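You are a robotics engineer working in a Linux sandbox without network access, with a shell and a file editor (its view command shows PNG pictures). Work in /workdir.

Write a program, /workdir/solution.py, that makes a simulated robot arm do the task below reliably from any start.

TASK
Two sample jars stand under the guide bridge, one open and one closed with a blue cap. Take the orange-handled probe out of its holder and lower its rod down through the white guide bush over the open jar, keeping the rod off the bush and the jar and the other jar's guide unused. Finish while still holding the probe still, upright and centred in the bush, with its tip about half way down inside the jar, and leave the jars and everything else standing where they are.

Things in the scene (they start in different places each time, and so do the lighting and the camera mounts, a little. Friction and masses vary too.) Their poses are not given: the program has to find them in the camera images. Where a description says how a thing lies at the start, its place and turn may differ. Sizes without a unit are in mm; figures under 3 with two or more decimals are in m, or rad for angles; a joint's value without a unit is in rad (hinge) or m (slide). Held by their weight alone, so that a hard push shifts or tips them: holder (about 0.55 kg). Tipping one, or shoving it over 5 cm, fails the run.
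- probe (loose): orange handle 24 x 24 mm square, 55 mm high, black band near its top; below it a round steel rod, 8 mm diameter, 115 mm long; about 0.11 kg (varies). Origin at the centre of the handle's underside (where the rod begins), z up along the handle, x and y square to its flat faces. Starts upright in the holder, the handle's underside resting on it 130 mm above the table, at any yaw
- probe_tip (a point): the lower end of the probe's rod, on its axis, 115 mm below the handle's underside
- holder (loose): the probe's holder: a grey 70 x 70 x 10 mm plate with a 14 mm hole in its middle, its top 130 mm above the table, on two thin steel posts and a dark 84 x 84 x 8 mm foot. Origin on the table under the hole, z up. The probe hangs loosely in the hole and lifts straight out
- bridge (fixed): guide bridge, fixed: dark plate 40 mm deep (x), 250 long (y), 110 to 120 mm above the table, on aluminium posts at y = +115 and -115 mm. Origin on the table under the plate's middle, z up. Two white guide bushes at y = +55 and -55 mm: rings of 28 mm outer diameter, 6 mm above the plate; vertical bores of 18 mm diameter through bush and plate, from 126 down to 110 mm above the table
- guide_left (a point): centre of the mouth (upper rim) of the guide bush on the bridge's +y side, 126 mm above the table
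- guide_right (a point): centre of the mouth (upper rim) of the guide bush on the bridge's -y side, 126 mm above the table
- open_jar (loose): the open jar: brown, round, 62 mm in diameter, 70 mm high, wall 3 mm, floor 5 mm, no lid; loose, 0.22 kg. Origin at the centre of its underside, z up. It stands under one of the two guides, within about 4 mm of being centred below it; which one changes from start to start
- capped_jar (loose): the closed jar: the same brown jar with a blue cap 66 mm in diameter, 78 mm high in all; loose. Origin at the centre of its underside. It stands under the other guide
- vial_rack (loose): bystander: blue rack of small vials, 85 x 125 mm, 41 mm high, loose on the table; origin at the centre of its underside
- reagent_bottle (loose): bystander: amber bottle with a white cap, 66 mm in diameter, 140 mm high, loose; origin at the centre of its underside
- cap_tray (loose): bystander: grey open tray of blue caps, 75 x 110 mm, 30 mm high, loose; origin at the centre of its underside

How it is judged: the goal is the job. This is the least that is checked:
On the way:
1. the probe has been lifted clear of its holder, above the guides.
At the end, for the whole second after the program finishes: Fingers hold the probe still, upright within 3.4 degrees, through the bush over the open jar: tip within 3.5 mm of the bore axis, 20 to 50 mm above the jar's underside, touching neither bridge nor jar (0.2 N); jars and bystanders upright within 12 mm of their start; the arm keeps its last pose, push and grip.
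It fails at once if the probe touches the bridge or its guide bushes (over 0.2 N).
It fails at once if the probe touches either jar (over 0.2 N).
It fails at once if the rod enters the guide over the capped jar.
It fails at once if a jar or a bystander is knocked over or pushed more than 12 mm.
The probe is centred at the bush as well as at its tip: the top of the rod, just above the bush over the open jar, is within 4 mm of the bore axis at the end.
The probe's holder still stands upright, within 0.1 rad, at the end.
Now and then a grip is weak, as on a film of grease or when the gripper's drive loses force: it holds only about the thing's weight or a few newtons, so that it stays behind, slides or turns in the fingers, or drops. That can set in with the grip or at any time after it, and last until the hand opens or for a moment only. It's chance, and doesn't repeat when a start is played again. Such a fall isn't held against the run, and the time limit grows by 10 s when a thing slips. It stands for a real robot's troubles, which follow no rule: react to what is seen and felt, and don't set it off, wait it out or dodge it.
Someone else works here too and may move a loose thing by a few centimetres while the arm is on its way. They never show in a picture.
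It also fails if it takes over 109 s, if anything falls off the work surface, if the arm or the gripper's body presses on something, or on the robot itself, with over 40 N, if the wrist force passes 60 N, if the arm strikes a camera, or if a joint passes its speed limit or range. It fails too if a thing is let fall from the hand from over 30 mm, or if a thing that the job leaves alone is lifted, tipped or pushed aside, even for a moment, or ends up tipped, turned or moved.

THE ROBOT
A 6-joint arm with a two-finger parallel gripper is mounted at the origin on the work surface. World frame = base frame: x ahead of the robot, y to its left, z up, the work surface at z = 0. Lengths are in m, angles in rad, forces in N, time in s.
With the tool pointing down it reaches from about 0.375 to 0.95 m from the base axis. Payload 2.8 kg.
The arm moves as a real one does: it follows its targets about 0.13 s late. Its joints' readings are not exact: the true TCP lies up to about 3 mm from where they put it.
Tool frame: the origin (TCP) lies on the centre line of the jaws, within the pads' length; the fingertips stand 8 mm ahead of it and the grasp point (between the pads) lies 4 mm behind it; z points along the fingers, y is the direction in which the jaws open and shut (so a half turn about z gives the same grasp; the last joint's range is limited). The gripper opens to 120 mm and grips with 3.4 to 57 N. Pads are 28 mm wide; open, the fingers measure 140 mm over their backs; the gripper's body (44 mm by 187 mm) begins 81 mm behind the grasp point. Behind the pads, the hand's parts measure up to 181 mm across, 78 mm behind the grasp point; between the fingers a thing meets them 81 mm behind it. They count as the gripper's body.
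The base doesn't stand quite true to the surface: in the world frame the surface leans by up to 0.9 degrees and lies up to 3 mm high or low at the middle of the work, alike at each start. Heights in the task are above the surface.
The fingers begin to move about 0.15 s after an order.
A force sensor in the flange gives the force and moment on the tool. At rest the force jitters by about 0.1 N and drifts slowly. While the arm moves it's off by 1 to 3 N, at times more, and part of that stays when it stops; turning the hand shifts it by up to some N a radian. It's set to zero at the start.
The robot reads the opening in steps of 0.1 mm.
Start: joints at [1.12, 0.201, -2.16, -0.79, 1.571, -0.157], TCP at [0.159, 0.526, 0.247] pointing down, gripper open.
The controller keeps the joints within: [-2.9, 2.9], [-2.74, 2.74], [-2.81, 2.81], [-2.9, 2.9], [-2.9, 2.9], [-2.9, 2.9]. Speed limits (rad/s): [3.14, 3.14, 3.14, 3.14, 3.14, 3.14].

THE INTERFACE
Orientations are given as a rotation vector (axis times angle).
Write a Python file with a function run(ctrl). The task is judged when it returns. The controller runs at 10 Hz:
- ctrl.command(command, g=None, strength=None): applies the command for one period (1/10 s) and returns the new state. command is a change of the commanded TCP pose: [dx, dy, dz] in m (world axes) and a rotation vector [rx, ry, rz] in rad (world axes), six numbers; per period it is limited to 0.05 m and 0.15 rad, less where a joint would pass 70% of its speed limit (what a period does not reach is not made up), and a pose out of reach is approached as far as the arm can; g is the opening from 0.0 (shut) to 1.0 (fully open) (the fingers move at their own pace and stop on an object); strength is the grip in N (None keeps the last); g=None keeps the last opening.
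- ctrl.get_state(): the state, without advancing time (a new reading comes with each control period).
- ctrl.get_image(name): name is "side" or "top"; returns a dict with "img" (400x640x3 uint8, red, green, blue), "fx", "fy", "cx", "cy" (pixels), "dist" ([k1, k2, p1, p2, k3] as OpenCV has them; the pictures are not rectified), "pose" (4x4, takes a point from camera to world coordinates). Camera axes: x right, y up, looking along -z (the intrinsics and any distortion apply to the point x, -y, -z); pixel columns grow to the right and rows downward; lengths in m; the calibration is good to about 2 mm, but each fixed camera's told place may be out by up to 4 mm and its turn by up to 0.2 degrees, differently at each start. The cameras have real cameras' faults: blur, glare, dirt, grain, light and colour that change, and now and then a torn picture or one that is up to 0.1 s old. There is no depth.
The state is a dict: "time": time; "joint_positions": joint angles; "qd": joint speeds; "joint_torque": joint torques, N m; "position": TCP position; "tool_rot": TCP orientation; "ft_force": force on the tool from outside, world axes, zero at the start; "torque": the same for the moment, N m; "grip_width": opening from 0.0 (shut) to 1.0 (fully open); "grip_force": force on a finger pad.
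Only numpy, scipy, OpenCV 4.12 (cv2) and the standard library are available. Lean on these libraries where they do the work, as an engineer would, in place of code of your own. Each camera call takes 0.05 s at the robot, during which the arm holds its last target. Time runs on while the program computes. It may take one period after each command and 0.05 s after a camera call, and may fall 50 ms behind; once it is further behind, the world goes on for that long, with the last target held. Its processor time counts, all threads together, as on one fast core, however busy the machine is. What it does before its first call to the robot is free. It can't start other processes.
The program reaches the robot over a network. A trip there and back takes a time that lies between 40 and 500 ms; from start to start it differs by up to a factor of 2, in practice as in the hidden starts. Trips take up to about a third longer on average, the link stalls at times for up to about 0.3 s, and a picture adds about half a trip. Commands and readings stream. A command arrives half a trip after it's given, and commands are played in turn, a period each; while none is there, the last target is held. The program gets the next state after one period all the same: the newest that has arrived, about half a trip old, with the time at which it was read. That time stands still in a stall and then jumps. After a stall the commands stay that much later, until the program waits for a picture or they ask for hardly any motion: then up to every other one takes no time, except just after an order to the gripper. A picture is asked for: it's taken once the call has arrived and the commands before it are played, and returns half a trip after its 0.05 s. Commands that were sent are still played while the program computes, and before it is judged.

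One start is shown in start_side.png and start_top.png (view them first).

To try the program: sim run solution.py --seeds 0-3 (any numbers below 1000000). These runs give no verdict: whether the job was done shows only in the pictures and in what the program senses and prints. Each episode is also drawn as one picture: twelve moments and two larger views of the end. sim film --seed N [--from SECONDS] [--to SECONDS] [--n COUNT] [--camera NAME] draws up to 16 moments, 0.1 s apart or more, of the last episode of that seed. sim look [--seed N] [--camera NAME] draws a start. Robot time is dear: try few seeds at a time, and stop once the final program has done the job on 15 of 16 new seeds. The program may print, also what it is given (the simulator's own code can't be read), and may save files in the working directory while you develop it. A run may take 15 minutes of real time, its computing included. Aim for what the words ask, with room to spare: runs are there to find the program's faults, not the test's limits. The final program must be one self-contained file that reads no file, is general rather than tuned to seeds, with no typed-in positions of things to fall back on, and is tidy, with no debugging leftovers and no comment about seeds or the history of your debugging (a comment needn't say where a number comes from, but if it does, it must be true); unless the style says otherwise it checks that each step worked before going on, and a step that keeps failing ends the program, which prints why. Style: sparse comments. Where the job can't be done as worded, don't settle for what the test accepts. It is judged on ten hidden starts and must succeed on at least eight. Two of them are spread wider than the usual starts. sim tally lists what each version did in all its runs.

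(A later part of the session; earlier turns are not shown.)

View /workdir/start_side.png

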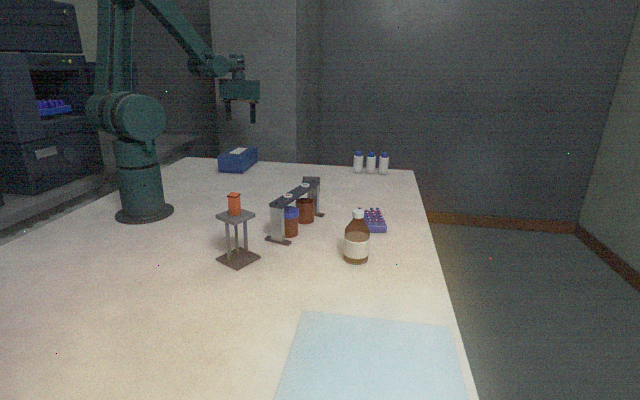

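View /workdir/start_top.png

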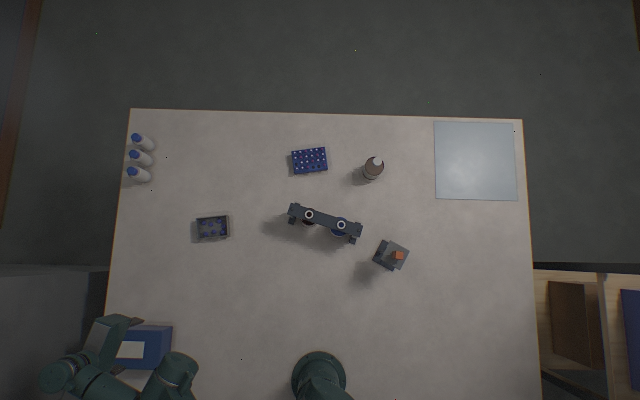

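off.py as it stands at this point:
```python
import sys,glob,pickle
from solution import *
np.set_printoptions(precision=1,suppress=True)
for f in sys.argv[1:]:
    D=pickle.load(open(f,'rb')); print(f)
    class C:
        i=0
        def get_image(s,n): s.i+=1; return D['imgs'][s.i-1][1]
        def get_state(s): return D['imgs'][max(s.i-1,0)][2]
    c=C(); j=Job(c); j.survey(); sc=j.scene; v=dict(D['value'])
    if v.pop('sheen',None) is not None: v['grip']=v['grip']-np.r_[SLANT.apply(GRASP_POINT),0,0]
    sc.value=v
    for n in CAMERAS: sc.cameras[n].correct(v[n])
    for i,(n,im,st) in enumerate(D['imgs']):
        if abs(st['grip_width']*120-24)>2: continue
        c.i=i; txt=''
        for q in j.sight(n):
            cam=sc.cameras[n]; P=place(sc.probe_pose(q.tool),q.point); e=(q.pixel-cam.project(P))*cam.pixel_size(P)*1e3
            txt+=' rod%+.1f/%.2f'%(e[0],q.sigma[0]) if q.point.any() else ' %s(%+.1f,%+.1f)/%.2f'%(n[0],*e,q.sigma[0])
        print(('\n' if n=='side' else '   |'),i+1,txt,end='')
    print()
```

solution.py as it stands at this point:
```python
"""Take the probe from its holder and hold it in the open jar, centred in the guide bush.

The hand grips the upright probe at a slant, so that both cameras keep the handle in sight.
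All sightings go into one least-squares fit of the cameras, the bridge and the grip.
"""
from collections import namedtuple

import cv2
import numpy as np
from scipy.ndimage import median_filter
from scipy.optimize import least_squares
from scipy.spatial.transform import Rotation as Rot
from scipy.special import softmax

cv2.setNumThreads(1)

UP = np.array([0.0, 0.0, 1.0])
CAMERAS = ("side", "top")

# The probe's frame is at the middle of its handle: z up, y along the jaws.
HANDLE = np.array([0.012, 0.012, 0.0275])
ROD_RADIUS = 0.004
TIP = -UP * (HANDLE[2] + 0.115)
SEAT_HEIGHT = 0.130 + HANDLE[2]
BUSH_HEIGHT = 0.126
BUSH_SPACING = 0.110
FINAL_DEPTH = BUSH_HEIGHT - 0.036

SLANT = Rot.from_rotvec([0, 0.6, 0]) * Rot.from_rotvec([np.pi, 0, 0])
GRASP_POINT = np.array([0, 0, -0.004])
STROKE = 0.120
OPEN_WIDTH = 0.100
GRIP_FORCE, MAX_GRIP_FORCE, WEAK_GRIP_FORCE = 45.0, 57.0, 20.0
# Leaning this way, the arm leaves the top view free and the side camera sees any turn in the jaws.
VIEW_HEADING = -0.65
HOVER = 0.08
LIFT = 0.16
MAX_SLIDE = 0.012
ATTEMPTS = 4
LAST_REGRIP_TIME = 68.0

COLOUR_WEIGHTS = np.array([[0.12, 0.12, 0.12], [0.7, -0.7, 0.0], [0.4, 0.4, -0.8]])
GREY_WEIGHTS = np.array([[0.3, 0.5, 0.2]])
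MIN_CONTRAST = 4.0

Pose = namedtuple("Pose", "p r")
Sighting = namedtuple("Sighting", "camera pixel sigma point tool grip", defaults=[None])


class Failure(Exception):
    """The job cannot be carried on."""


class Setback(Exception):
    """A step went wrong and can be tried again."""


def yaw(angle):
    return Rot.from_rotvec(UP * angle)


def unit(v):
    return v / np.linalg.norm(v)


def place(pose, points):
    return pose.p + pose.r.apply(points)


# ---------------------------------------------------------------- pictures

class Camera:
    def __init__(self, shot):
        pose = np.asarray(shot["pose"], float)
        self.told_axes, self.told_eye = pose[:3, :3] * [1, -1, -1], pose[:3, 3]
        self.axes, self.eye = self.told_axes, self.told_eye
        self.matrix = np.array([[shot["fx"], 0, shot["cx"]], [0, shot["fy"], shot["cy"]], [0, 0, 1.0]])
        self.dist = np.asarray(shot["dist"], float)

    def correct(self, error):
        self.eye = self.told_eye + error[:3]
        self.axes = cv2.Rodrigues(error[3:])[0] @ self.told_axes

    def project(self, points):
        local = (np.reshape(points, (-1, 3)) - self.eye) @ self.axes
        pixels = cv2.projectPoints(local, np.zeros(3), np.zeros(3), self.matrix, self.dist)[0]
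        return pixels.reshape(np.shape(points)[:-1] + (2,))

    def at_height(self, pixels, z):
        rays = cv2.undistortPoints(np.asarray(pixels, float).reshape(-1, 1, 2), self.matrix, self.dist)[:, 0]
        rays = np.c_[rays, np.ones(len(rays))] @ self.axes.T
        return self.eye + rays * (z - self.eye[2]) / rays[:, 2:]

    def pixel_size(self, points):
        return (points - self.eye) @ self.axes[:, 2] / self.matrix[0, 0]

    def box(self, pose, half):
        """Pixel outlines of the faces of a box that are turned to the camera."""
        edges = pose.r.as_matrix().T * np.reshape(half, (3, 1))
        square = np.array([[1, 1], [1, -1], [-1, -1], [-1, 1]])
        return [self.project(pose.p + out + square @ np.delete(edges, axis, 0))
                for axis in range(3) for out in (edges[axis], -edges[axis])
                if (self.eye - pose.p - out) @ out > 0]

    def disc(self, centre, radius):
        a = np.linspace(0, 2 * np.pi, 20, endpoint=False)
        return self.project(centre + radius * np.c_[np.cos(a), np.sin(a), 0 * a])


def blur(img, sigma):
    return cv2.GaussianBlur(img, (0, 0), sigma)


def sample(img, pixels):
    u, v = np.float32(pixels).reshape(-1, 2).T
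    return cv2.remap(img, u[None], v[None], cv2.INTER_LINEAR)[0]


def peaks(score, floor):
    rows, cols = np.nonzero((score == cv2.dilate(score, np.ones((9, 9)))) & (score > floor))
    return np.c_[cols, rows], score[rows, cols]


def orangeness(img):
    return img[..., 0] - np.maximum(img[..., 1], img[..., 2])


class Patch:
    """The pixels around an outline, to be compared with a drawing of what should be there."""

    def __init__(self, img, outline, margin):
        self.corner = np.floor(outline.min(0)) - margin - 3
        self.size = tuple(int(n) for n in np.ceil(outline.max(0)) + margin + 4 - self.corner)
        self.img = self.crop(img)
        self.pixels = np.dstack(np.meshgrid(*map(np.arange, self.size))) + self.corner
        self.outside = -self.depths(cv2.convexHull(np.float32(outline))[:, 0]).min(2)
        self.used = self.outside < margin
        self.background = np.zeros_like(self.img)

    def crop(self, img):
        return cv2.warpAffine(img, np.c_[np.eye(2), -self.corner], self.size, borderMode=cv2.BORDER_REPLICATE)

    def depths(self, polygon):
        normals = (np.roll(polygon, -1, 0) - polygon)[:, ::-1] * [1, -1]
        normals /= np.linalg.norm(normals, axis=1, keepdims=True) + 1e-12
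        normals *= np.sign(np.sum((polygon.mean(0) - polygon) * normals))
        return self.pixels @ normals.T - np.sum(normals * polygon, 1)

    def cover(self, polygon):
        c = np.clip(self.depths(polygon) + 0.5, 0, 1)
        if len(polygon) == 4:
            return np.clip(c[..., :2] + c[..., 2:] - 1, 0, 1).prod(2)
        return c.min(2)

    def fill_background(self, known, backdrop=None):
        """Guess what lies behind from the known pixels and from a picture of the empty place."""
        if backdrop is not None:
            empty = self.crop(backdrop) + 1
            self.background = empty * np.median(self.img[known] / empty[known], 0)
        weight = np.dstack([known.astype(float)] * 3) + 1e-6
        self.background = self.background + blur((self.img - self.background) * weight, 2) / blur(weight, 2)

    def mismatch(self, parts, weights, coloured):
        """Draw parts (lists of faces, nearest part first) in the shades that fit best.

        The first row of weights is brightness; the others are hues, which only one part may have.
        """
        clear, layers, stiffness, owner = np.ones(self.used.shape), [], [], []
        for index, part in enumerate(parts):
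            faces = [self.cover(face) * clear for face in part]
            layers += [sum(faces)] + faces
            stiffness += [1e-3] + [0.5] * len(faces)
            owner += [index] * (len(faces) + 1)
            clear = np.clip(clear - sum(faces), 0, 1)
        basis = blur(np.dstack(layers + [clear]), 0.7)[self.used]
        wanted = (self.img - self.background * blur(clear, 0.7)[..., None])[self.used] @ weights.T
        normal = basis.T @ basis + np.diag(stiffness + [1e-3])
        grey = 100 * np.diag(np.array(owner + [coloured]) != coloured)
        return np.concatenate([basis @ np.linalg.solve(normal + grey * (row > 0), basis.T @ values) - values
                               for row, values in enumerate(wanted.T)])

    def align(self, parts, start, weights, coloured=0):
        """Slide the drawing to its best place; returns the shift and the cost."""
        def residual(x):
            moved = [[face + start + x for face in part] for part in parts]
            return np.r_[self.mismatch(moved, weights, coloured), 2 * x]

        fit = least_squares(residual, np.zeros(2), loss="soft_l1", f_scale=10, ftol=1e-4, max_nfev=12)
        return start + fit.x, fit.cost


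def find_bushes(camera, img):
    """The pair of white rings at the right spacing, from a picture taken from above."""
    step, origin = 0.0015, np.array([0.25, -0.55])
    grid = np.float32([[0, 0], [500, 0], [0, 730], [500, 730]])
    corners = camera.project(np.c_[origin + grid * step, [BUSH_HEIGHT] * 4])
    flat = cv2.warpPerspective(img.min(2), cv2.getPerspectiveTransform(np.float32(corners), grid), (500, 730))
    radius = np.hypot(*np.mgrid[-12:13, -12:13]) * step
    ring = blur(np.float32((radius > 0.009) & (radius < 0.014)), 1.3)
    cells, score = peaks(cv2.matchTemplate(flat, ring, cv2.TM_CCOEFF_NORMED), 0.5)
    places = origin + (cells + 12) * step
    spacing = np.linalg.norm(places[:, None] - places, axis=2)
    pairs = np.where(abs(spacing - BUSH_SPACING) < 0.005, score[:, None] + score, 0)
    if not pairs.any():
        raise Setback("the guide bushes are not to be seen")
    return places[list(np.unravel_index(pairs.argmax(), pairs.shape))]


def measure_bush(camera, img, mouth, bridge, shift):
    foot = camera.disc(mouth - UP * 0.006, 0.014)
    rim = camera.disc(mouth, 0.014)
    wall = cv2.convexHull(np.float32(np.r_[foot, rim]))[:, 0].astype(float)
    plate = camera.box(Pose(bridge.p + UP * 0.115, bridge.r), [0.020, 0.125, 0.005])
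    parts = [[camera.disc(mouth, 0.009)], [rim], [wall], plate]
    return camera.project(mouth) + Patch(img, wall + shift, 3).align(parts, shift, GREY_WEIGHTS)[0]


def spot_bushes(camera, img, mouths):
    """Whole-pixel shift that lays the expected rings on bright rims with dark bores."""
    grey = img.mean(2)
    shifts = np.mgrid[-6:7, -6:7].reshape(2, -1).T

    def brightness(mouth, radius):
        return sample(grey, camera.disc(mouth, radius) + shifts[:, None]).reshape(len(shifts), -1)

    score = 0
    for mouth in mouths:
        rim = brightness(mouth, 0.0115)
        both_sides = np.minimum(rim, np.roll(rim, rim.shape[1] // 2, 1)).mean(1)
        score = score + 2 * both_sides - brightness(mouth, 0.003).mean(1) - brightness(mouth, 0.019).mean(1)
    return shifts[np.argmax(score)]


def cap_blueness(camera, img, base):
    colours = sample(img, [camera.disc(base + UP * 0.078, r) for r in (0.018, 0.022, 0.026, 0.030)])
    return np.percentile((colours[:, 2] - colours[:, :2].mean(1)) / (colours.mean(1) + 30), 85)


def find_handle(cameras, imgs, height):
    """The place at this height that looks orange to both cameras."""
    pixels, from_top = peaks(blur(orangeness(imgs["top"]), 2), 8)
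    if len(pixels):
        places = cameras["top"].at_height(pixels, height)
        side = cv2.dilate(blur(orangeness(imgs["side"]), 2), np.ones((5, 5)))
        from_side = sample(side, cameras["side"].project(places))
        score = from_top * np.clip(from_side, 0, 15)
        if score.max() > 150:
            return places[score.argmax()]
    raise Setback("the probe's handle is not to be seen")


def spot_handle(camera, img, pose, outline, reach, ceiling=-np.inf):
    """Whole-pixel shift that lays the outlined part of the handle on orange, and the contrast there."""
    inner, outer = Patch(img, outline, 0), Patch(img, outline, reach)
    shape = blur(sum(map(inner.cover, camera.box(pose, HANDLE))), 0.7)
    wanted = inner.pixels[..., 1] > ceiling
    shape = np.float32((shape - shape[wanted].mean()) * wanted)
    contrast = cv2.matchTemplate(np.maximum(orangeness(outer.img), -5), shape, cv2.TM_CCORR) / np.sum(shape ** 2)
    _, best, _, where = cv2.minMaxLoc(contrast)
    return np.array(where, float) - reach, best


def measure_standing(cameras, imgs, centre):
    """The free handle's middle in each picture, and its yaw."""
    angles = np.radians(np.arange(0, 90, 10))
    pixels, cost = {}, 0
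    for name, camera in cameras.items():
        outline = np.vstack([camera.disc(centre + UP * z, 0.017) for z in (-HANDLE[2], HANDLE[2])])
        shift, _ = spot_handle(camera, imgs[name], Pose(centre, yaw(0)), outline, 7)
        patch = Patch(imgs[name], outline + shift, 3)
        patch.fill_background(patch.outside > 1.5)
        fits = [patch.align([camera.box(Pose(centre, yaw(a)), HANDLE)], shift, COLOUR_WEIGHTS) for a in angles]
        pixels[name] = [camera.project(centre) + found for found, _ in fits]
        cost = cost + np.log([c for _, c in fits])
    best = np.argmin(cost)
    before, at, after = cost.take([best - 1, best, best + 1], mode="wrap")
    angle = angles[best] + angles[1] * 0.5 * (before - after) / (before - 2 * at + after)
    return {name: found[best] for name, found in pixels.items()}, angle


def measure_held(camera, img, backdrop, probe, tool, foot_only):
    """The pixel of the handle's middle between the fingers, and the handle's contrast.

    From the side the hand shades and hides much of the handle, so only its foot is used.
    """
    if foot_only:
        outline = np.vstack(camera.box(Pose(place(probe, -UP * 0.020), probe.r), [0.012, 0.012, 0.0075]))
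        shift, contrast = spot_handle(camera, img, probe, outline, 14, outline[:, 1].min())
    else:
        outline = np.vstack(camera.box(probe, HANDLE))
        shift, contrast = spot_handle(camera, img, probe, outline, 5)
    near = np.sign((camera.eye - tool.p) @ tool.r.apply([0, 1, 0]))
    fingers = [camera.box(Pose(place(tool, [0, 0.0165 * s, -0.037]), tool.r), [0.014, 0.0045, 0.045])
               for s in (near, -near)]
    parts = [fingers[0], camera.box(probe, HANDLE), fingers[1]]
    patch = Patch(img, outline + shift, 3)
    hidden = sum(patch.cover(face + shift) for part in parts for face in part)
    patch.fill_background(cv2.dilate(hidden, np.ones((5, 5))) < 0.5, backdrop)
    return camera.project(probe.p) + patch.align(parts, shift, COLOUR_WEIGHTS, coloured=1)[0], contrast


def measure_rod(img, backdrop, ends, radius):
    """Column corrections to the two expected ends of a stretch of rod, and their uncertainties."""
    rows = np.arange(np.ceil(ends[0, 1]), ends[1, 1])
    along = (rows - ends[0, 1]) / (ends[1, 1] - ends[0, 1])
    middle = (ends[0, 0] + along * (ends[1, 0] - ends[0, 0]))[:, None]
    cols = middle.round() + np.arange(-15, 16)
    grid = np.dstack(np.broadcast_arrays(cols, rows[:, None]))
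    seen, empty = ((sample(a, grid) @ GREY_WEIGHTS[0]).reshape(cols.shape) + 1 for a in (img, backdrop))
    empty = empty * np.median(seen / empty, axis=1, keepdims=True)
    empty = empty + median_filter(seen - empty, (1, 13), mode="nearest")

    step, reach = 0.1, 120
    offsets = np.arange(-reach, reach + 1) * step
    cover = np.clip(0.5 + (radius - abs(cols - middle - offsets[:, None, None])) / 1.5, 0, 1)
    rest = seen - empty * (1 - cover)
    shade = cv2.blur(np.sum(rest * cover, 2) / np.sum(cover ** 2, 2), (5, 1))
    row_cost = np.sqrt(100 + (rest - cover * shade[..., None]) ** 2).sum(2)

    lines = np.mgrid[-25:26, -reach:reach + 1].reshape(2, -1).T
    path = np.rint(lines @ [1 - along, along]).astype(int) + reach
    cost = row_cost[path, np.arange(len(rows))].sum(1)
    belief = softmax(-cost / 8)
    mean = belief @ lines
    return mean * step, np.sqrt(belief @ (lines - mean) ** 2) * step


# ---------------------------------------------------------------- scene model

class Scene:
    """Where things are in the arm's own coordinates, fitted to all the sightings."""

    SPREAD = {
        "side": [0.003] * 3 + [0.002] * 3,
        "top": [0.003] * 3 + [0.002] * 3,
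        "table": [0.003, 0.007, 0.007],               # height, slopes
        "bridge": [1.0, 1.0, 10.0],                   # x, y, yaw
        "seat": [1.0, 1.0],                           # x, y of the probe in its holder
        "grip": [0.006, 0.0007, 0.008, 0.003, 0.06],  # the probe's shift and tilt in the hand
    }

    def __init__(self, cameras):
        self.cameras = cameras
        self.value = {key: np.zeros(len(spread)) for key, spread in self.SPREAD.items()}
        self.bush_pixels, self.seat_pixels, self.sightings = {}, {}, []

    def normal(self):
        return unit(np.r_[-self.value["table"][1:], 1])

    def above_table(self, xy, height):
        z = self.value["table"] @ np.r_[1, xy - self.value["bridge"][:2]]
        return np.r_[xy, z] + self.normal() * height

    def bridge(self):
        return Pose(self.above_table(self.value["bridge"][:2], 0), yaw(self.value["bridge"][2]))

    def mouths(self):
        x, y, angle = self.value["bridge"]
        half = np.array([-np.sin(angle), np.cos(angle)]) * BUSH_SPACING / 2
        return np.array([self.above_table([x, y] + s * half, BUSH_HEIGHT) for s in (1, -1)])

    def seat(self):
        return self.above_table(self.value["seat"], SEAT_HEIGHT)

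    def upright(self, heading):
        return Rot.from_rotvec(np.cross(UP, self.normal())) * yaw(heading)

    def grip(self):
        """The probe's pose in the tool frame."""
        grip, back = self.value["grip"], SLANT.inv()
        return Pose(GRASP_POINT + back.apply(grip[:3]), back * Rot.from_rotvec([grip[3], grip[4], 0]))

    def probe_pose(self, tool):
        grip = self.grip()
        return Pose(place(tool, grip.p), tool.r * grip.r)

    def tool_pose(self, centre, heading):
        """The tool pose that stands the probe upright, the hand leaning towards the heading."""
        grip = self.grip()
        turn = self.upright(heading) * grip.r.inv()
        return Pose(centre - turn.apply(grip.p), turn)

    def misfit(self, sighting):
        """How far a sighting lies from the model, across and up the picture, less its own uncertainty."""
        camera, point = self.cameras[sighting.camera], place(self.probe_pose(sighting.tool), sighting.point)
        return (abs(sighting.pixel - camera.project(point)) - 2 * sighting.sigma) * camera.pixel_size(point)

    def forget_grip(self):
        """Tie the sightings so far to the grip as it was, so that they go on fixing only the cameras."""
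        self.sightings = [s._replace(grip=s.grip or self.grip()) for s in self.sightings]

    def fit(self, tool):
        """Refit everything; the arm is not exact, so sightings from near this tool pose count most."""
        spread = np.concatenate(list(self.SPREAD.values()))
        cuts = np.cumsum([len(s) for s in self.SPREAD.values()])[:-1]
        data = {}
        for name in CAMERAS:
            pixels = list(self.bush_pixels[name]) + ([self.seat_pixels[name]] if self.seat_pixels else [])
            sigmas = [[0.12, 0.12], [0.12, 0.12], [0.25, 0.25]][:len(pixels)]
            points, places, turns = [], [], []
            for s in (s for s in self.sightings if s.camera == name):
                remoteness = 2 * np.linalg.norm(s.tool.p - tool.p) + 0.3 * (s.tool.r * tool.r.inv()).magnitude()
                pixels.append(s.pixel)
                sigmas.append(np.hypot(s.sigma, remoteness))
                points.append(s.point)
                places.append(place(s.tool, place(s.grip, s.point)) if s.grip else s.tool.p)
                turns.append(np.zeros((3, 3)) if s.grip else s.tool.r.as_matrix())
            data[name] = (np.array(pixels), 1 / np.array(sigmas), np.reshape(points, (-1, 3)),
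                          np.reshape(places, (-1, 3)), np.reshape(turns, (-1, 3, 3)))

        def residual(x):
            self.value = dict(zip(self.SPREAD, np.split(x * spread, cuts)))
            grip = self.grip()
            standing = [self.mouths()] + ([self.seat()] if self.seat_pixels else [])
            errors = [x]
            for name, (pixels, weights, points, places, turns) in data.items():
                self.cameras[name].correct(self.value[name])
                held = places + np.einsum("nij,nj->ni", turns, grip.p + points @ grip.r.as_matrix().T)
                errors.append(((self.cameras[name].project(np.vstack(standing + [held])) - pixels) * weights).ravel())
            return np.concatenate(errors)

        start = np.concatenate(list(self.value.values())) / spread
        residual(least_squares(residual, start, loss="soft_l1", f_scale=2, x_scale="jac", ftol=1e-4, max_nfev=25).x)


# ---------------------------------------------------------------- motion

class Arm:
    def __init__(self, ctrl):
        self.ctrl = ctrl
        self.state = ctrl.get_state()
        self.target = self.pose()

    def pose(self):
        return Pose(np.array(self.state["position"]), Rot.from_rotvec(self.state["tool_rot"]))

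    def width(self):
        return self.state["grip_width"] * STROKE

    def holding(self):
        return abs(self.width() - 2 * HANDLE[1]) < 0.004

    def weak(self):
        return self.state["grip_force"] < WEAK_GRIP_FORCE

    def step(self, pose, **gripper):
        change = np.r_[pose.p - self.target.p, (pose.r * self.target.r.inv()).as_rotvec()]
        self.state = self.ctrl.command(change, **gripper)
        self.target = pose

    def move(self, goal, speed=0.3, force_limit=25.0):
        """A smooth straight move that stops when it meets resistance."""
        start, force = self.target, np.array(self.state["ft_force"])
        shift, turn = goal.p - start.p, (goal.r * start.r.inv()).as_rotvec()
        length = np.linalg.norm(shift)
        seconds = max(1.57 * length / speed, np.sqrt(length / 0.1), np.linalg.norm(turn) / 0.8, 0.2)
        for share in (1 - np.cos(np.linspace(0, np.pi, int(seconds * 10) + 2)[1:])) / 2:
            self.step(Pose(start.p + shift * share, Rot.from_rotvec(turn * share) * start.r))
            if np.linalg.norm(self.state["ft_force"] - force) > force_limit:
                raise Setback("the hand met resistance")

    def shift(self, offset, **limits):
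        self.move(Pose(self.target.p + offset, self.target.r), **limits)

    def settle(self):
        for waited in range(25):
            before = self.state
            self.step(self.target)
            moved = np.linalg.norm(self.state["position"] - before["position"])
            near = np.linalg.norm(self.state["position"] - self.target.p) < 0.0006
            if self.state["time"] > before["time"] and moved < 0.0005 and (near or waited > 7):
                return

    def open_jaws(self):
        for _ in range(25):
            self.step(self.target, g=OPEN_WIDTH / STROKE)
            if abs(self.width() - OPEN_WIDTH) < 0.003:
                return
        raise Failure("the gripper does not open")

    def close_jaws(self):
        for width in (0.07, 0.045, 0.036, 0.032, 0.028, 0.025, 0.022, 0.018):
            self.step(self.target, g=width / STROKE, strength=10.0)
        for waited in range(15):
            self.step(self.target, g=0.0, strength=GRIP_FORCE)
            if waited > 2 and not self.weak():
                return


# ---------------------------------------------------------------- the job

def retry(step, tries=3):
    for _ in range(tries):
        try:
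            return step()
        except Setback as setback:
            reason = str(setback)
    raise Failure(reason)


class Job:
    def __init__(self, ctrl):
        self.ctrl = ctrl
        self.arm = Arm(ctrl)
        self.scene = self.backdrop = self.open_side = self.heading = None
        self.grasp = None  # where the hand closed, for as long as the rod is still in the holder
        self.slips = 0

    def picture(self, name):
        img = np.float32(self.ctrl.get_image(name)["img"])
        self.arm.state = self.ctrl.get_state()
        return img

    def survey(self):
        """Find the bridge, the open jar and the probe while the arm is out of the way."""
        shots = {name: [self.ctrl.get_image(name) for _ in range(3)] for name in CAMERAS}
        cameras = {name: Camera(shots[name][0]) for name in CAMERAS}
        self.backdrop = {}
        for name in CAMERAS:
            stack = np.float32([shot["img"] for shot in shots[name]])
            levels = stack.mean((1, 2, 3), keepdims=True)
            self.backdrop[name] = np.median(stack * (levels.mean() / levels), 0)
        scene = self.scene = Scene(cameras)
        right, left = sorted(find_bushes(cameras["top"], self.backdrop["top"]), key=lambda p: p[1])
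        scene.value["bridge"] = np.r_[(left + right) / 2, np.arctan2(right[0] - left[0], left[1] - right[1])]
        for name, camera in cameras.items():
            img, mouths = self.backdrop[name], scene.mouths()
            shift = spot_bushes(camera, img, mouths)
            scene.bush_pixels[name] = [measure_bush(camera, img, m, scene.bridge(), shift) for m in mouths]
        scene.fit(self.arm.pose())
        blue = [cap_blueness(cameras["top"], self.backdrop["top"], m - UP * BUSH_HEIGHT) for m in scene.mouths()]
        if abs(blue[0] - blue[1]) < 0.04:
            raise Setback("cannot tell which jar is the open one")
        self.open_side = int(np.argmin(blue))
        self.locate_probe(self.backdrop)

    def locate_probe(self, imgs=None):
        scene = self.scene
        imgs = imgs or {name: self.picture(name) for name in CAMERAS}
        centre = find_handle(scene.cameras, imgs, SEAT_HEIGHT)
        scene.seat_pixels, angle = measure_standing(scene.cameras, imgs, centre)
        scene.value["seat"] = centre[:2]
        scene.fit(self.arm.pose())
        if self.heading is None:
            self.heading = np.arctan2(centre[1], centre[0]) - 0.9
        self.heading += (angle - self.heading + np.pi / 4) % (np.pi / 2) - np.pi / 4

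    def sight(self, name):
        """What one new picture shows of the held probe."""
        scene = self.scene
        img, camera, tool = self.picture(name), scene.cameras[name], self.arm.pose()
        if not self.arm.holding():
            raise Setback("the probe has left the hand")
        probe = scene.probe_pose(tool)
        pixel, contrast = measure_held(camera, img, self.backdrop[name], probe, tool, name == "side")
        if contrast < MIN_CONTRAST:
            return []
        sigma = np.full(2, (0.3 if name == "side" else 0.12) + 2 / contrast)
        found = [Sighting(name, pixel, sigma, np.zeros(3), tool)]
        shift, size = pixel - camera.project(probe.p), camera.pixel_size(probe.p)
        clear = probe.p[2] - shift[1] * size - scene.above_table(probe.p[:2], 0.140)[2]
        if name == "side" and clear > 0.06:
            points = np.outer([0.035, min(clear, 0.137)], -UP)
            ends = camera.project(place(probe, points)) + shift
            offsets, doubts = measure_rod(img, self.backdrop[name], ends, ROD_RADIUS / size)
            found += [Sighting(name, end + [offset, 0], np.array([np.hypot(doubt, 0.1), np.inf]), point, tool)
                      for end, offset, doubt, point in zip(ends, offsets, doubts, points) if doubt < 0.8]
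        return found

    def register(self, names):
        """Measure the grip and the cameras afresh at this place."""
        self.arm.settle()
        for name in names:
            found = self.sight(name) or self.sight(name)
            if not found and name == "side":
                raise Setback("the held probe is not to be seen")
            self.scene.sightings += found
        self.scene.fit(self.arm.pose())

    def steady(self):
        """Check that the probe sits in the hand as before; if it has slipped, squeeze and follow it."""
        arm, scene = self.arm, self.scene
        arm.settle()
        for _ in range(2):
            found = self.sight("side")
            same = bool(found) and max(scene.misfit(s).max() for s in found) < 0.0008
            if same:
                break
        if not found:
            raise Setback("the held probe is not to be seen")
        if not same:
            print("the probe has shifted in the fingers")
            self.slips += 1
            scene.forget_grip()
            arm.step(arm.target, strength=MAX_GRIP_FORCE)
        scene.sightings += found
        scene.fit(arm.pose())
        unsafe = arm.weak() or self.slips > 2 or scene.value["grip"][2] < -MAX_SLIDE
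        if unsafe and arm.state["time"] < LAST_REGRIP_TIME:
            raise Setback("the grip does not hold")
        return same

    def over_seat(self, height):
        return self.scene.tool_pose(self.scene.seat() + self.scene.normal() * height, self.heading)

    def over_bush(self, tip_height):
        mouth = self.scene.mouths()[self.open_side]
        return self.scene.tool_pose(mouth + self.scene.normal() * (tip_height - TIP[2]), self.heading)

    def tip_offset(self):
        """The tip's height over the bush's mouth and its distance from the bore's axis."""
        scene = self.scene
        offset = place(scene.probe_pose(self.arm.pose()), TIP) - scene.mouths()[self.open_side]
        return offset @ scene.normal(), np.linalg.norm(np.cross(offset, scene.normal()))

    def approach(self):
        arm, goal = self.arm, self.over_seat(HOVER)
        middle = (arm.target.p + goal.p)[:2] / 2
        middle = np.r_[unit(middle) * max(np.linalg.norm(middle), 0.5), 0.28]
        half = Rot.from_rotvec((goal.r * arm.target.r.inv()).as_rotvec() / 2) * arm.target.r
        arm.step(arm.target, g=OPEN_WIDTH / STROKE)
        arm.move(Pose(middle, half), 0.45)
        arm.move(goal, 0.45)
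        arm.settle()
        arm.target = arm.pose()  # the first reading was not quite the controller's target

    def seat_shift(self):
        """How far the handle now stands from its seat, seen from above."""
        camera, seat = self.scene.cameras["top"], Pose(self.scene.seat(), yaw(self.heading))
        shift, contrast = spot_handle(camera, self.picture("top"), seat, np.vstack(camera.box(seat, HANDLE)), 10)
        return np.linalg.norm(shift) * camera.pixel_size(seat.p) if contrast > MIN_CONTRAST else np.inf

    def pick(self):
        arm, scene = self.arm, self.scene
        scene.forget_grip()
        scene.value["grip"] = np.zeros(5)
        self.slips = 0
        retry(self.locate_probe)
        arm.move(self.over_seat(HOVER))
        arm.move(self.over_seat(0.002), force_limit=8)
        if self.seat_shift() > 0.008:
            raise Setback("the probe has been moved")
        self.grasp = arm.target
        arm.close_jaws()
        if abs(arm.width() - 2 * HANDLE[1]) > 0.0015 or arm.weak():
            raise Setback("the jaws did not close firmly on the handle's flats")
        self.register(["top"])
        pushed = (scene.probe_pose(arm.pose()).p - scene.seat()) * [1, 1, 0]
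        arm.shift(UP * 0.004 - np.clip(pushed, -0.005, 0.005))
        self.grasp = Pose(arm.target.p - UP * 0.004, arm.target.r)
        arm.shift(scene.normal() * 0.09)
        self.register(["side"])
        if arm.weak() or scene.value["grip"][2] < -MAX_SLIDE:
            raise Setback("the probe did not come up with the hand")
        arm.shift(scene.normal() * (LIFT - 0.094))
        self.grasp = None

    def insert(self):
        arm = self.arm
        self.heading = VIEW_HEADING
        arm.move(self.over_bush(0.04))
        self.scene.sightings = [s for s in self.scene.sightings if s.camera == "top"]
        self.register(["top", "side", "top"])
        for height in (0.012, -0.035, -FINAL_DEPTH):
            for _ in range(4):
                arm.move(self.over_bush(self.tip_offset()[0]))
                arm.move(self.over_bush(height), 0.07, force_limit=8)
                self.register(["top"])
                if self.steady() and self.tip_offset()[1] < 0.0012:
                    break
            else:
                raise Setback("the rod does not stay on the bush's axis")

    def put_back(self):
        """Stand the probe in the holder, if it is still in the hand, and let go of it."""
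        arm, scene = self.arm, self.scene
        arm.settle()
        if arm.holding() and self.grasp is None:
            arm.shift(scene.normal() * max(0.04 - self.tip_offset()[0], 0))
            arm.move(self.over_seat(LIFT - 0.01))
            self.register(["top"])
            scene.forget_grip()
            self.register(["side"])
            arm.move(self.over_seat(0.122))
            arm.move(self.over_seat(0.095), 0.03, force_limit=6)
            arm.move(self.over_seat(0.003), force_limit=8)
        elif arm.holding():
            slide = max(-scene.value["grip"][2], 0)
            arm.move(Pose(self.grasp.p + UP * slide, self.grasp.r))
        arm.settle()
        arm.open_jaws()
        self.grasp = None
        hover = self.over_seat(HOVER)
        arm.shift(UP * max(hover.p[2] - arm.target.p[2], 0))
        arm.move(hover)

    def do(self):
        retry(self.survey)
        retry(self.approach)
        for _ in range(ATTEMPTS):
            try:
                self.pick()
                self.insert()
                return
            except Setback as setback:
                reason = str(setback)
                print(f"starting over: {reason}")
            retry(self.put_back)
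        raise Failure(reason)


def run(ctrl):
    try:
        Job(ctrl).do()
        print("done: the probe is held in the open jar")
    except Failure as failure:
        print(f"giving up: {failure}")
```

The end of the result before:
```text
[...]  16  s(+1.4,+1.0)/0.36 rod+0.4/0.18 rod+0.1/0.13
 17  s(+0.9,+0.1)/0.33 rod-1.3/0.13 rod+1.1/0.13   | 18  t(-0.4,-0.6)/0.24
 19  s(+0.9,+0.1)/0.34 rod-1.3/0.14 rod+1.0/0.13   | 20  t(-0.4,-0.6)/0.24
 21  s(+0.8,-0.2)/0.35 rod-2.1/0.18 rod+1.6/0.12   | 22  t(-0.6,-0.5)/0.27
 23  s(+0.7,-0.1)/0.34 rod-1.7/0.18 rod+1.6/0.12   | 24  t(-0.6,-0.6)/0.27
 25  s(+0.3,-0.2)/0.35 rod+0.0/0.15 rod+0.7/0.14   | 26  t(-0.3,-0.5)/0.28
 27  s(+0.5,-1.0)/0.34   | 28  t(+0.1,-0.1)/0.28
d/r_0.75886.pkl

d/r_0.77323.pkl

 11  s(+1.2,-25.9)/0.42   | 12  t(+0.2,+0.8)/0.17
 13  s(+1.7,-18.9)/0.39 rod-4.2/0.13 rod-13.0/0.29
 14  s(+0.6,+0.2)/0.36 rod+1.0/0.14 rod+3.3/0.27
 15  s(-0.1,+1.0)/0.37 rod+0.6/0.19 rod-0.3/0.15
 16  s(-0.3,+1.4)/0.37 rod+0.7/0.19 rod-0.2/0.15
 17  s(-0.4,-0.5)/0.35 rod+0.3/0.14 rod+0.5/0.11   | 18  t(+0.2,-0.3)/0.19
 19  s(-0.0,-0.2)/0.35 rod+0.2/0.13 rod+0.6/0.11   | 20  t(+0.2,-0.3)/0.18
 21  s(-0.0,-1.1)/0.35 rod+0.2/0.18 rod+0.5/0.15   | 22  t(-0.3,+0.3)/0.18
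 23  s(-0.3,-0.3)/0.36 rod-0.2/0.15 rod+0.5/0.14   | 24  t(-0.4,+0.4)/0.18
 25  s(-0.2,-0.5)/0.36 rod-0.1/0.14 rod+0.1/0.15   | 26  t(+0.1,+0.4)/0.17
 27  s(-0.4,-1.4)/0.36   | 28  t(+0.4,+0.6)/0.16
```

```bash
cd /workdir; cat > off2.py <<'E'
import sys,glob,pickle,solution
from solution import *
np.set_printoptions(precision=1,suppress=True)
T=[];RO=[]
al=Patch.align
last={}
def align(s,parts,*a,**k):
    r=al(s,parts,*a,**k); last['p']=(s,parts,r[0]); return r
Patch.align=align
mr=solution.measure_rod
def m(img,b,ends,rad):
    r=mr(img,b,ends,rad); last['r']=(img,ends+np.c_[r[0],[0,0]],rad); return r
solution.measure_rod=m
for f in sys.argv[2:]:
    D=pickle.load(open(f,'rb'))
    if len(D['imgs'])<20: continue
    class C:
        i=0
        def get_image(s,n): s.i+=1; return D['imgs'][s.i-1][1]
        def get_state(s): return D['imgs'][max(s.i-1,0)][2]
    c=C(); j=Job(c); j.survey(); sc=j.scene; v=dict(D['value'])
    if v.pop('sheen',None) is not None: v['grip']=v['grip']-np.r_[SLANT.apply(GRASP_POINT),0,0]
    sc.value=v
    for n in CAMERAS: sc.cameras[n].correct(v[n])
    for i in eval(sys.argv[1]):
        c.i=i-1; n=D['imgs'][i-1][0]; j.sight(n)
        if n=='top':
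            p,parts,sh=last['p']; s=16; a=cv2.resize(np.uint8(p.img)[...,::-1],None,fx=s,fy=s,interpolation=0)
            for k,pt in enumerate(parts):
              for q in pt: cv2.polylines(a,[np.int32(((q+sh-p.corner+.5)*s-.5)*16)],True,(0,255,0) if k==1 else (255,255,0),1,cv2.LINE_AA,4)
            T.append(cv2.resize(a,(360,360)))
        else:
            img,e,rad=last['r']; o=e[0].round().astype(int)-[7,10]; s=12
            a=cv2.resize(np.uint8(img[o[1]:o[1]+52,o[0]:o[0]+15,::-1]),None,fx=s,fy=s,interpolation=0)
            for q in e:
              for d in(-rad,rad): cv2.circle(a,tuple(((q+[d,0]-o+.5)*s).astype(int).tolist()),2,(0,255,0),-1)
            RO.append(a)
A=np.vstack([np.hstack(T[k::3]) for k in range(3)]);B=np.hstack(RO)
cv2.imwrite('o.png',np.vstack([A,B]))
E
python3 off2.py 12,22,28,15,23 d/r_*
```

View /workdir/o.png

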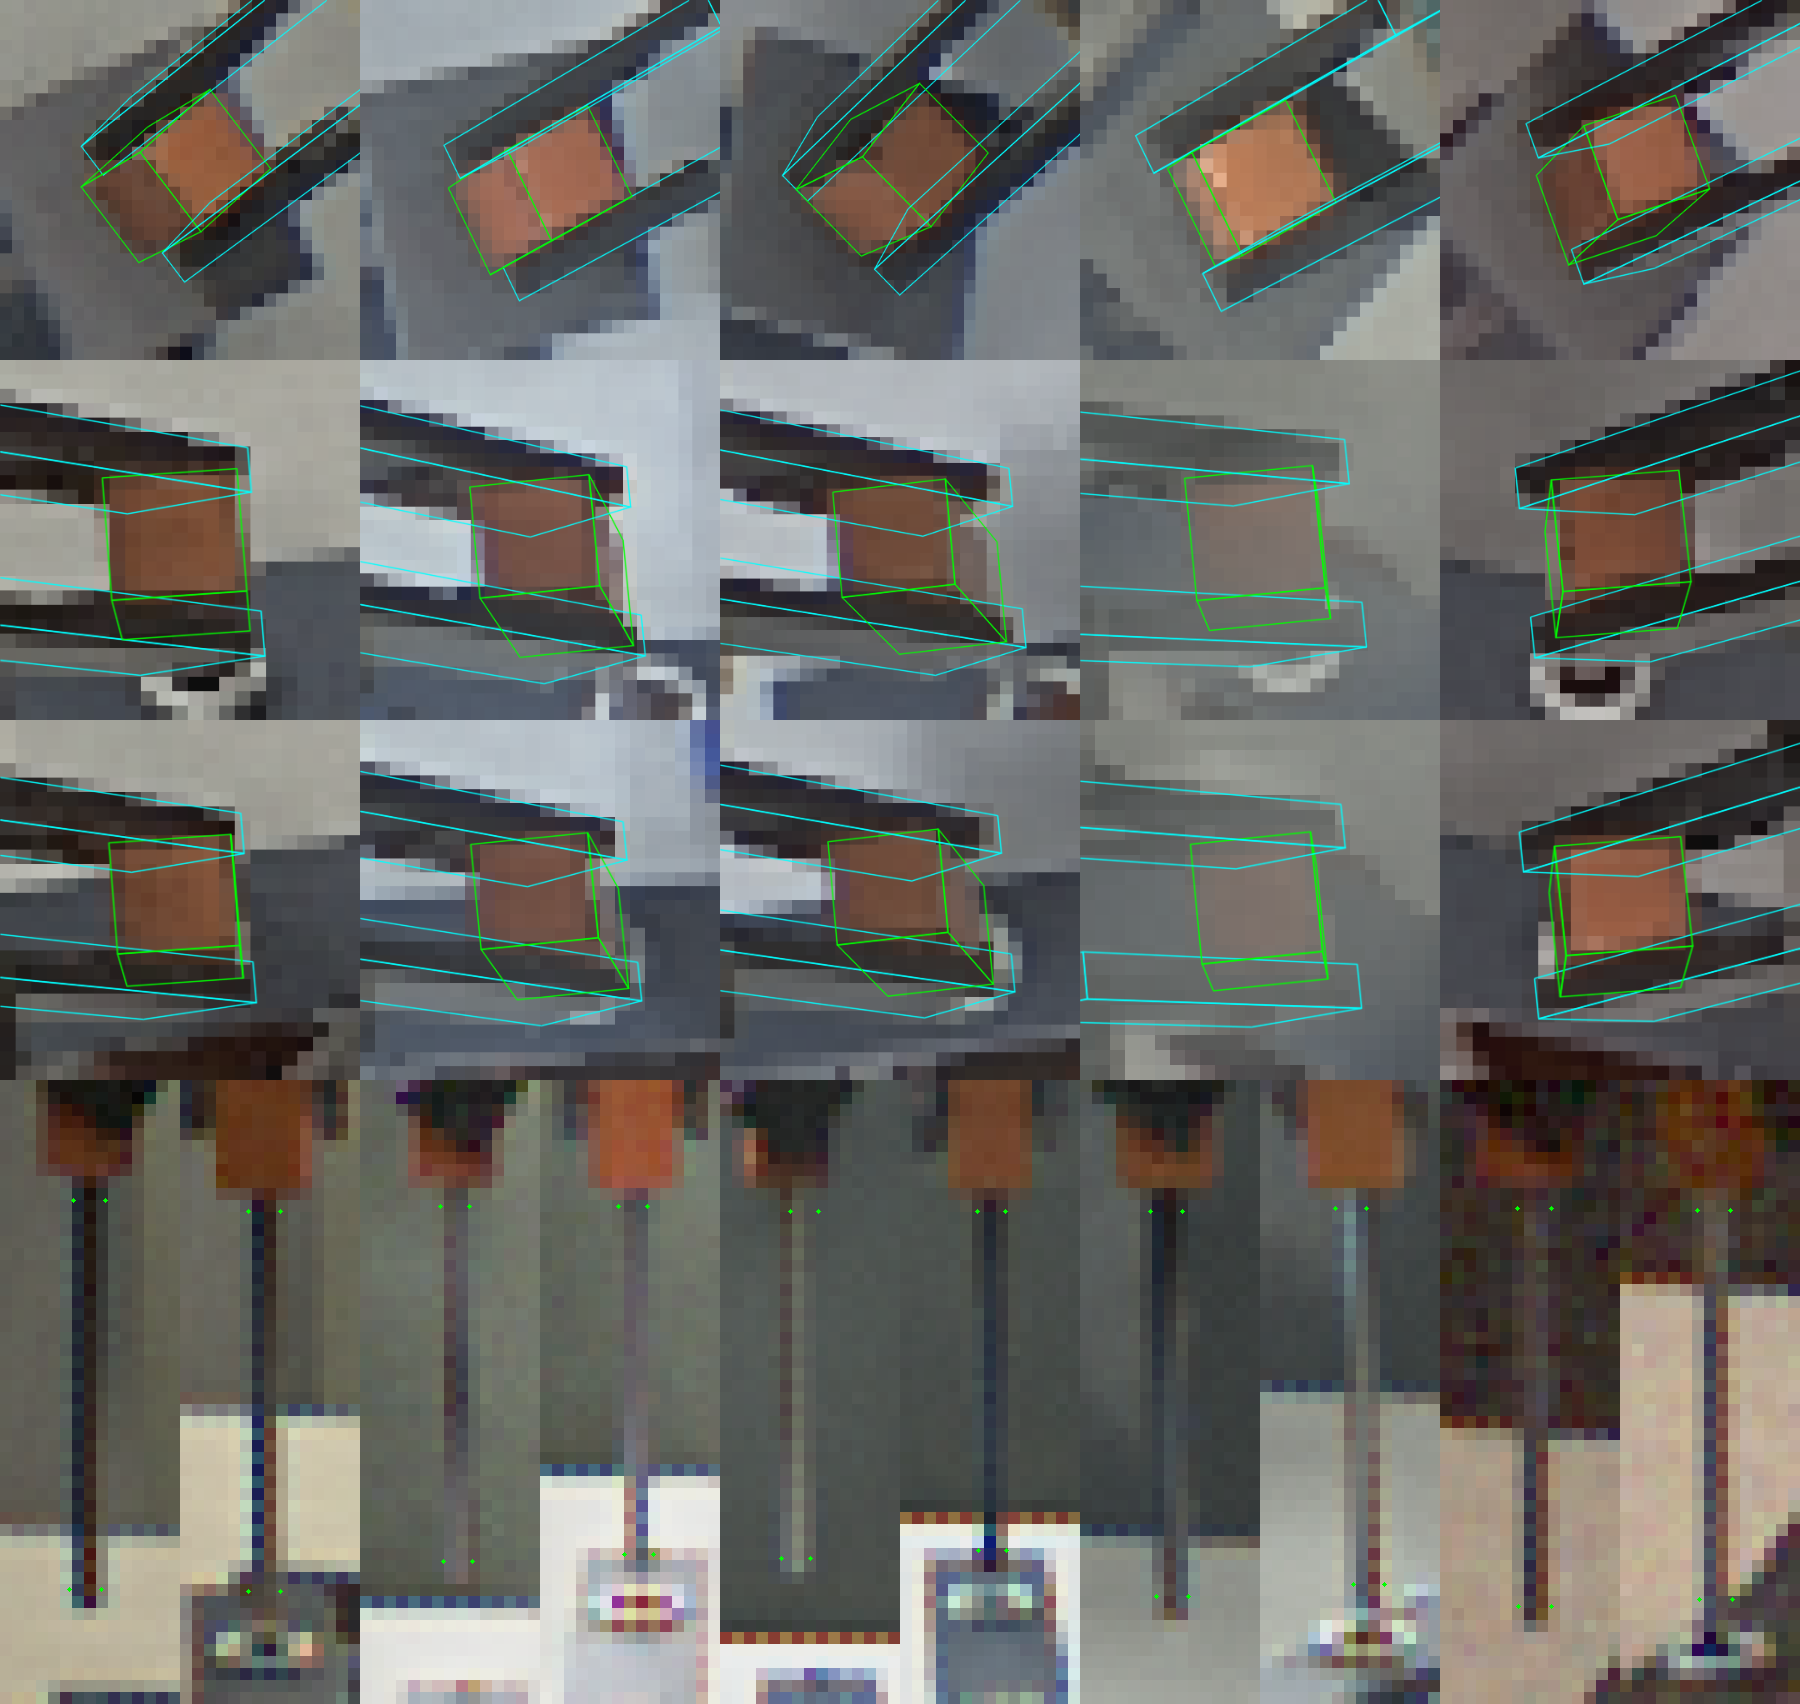

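```bash
cd /workdir; cat > edlib.py <<'E'
s=open('solution.py').read()
def between(a,b,new):
    global s
    i=s.index(a); j=s.index(b,i) if b else len(s); s=s[:i]+new+s[j:]
def rep(a,b):
    global s
    assert s.count(a)==1,a; s=s.replace(a,b)
def save(): open('solution.py','w').write(s)
E
cat > ed.py <<'E'
from edlib import *
rep('[0, 0.0165 * s, -0.037]), tool.r), [0.014, 0.0045, 0.045]','[0, 0.016 * s, -0.038]), tool.r), [0.0115, 0.004, 0.045]')
rep('''    row_cost = np.sqrt(100 + (rest - cover * shade[..., None]) ** 2).sum(2)
''','''    rest -= cover * shade[..., None]
    flank = cover * across
    side_light = cv2.blur(np.sum(rest * flank, 2) / np.sum(flank ** 2, 2), (5, 1))
    row_cost = np.sqrt(100 + (rest - 0.6 * flank * side_light[..., None]) ** 2).sum(2)
''')
rep('''    cover = np.clip(0.5 + (radius - abs(cols - middle - offsets[:, None, None])) / 1.5, 0, 1)
''','''    across = cols - middle - offsets[:, None, None]
    cover = np.clip(0.5 + (radius - abs(across)) / 1.2, 0, 1)
''')
rep('def spot_handle(camera, img, pose, outline, reach, ceiling=-np.inf):','def spot_handle(camera, img, pose, outline, reach, backdrop=None, ceiling=-np.inf):')
rep('''    contrast = cv2.matchTemplate(np.maximum(orangeness(outer.img), -5), shape, cv2.TM_CCORR) / np.sum(shape ** 2)
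''','''    orange = orangeness(outer.img)
    if backdrop is not None:
        empty = outer.crop(backdrop)
        orange = orange - np.maximum(orangeness(empty * np.median((outer.img + 1) / (empty + 1), (0, 1))), 0)
    contrast = cv2.matchTemplate(np.maximum(blur(orange, 0.6), -3), shape, cv2.TM_CCORR) / np.sum(shape ** 2)
''')
rep('outline, 14, outline[:, 1].min())','outline, 14, backdrop, outline[:, 1].min())')
rep('np.hypot(doubt, 0.1)','np.hypot(doubt, 0.15)')
between('        arm.shift(scene.normal() * 0.09)','    def insert','''        arm.shift(scene.normal() * 0.096)
        arm.settle()
        self.grasp = Pose(self.grasp.p + UP * (slide := self.slide()), self.grasp.r)
        if arm.weak() or slide > MAX_SLIDE:
            raise Setback("the probe did not come up with the hand")
        arm.shift(scene.normal() * (LIFT - 0.1))
        self.grasp = None

''')
rep('''        self.grasp = Pose(self.grasp.p + UP * (slide := self.slide()), self.grasp.r)
''','''        slide = self.slide()
        self.grasp = Pose(self.grasp.p + UP * slide, self.grasp.r)
''')
rep('''            slide = max(-scene.value["grip"][2], 0)
            arm.move(Pose(self.grasp.p + UP * slide, self.grasp.r))
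''','''            arm.move(Pose(self.grasp.p + UP * 0.002, self.grasp.r))
''')
rep('''    def over_seat(''','''    def slide(self):
        """How much lower than expected the probe is seen to hang."""
        found = self.sight("side")
        if not found:
            return 0.0
        camera, centre = self.scene.cameras["side"], self.scene.probe_pose(found[0].tool).p
        return max(found[0].pixel[1] - camera.project(centre)[1], 0) * camera.pixel_size(centre)

    def over_seat(''')
rep('''        self.scene.sightings = [s for s in self.scene.sightings if s.camera == "top"]
''','''        self.scene.forget_grip()
''')
save()
E
python3 ed.py; cat >> hook.py <<'E'
def _wrap2(name):
    f=getattr(Job,name)
    def g(s): r=f(s); print(name,'%.1f'%(r*1e3),end='; '); return r
    setattr(Job,name,g)
_wrap2('slide');_wrap2('seat_shift')
E
python3 off.py d/r_*
```

```text
d/r_0.73740.pkl

 11  s(+20.4,-32.1)/0.63   | 12  t(-0.6,-0.3)/0.17
 13 
 14  s(+1.8,-0.5)/0.41 rod+0.8/0.18 rod+1.7/0.31
 15  s(+0.5,+2.2)/0.38 rod+0.3/0.18 rod+0.9/0.18
 16  s(+1.1,+2.5)/0.39 rod+0.3/0.21 rod+0.3/0.17
 17  s(+0.2,-0.8)/0.35 rod+0.3/0.21 rod+0.5/0.24   | 18  t(-0.2,-1.1)/0.18
 19  s(+0.2,-1.0)/0.34 rod+0.4/0.21 rod+0.2/0.23   | 20  t(-0.3,-1.1)/0.18
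 21  s(-0.0,-1.3)/0.35 rod+1.1/0.17 rod+1.6/0.16   | 22  t(-0.2,-0.7)/0.18
 23  s(-0.5,-0.9)/0.34 rod+0.7/0.17 rod+0.9/0.16   | 24  t(-0.1,-0.7)/0.18
 25  s(-0.3,-0.7)/0.35 rod+0.5/0.16 rod+0.6/0.16   | 26  t(+0.0,-0.5)/0.17
 27  s(-1.2,-0.3)/0.35   | 28  t(+0.0,-0.5)/0.18
d/r_0.74157.pkl

 11  s(+16.7,-34.0)/0.49   | 12  t(-3.0,+1.7)/0.16
 13  s(+1.9,+0.8)/0.40
 14  s(+2.1,-0.1)/0.35 rod+1.6/0.15 rod+1.2/0.15
 15  s(+0.0,+1.7)/0.36 rod+1.0/0.36 rod+0.6/0.43
 16  s(+0.2,+1.5)/0.36 rod+0.4/0.43 rod+1.3/0.44
 17  s(-0.1,-0.6)/0.33 rod-0.7/0.42 rod+0.5/0.66   | 18  t(-0.7,-0.7)/0.21
 19  s(+0.0,-0.8)/0.33 rod-0.1/0.45 rod+0.1/0.74   | 20  t(-0.7,-0.6)/0.21
 21  s(+0.0,-0.8)/0.33 rod+0.7/0.34 rod-0.9/0.17   | 22  t(-0.6,-0.4)/0.20
 23  s(+0.1,-0.2)/0.33 rod+2.2/0.42 rod-1.7/0.17   | 24  t(-0.5,-0.5)/0.20
 25  s(-0.2,+0.2)/0.33 rod+1.4/0.28 rod-2.2/0.17   | 26  t(-0.5,-0.4)/0.22
 27  s(-0.6,-2.0)/0.33   | 28  t(-0.4,-0.0)/0.20
d/r_0.75327.pkl

 11 
d/r_0.75742.pkl

 11    | 12  t(-2.6,+1.2)/0.17
 13 
 14  s(-0.0,-2.5)/0.41 rod-0.0/0.15 rod+0.0/0.15
 15  s(-2.4,+1.8)/0.40 rod-0.3/0.21 rod-1.5/0.19
 16  s(-2.4,+1.8)/0.40 rod-0.4/0.21 rod-1.5/0.19
 17  s(+0.5,-0.6)/0.34 rod-0.5/0.66 rod-2.2/0.35   | 18  t(-0.5,-0.3)/0.19
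 19  s(+0.5,-0.7)/0.34 rod-0.9/0.72 rod-1.9/0.37   | 20  t(-0.5,-0.3)/0.19
 21  s(+0.6,+0.1)/0.34 rod+1.3/0.25 rod+1.6/0.25   | 22  t(+0.3,-0.2)/0.20
 23  s(+0.7,-0.4)/0.34 rod+1.3/0.27 rod+1.7/0.17   | 24  t(-0.1,-0.1)/0.20
 25  s(+0.4,-0.8)/0.33 rod+2.3/0.69 rod-1.4/0.50   | 26  t(-0.2,+0.2)/0.20
 27  s(-0.4,-1.0)/0.34   | 28  t(-0.2,+0.7)/0.20
d/r_0.75781.pkl

 11  s(+15.0,-34.9)/0.58   | 12  t(-2.9,+0.7)/0.16
 13  s(-0.2,-21.1)/0.40 rod+10.2/0.40
 14  s(+1.1,+0.9)/0.35 rod+0.9/0.26 rod+1.4/0.19
 15  s(+1.6,+2.1)/0.36 rod+0.6/0.27 rod+0.2/0.22
 16  s(+1.7,+2.0)/0.37 rod+0.8/0.28 rod+0.4/0.23
 17  s(+0.8,+0.1)/0.33 rod-0.9/0.20 rod+1.3/0.18   | 18  t(-0.1,-0.9)/0.25
 19  s(+0.8,+0.1)/0.34 rod-0.7/0.21 rod+1.2/0.18   | 20  t(-0.1,-0.9)/0.25
 21  s(+0.8,-0.1)/0.35 rod+0.4/0.20 rod+0.1/0.17   | 22  t(-0.1,-1.1)/0.28
 23  s(+0.6,-0.1)/0.34 rod+0.4/0.18 rod+0.3/0.16   | 24  t(+0.0,-1.2)/0.29
 25  s(+0.2,-0.2)/0.35 rod+0.3/0.22 rod+0.3/0.19   | 26  t(-0.1,-1.2)/0.29
 27  s(+0.3,-0.6)/0.34   | 28  t(+0.1,-1.2)/0.29
d/r_0.75886.pkl

d/r_0.77323.pkl

 11    | 12  t(-0.0,+0.7)/0.17
 13  s(+2.5,-26.8)/0.37 rod-3.4/0.16 rod-15.6/0.24
 14  s(+0.6,+0.2)/0.35 rod-0.6/0.16 rod+4.5/0.21
 15  s(+0.0,+1.6)/0.38 rod+0.5/0.25 rod+0.9/0.16
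 16  s(-0.3,+2.2)/0.37 rod+0.7/0.22 rod+1.0/0.16
 17  s(-0.5,-0.6)/0.35 rod+0.1/0.26 rod+1.2/0.17   | 18  t(-0.4,-0.6)/0.19
 19  s(+0.0,-0.3)/0.35 rod+0.2/0.26 rod+1.1/0.17   | 20  t(-0.3,-0.6)/0.19
 21  s(-0.0,-1.0)/0.35 rod+1.0/0.18 rod+1.8/0.17   | 22  t(-0.9,+0.1)/0.18
 23  s(-0.5,-0.5)/0.36 rod+0.8/0.17 rod+1.7/0.16   | 24  t(-0.8,+0.3)/0.18
 25  s(-0.7,+0.4)/0.37 rod+0.6/0.17 rod+1.4/0.16   | 26  t(-0.3,+0.3)/0.18
 27  s(-0.7,-0.0)/0.38   | 28  t(+0.2,+0.4)/0.17
```

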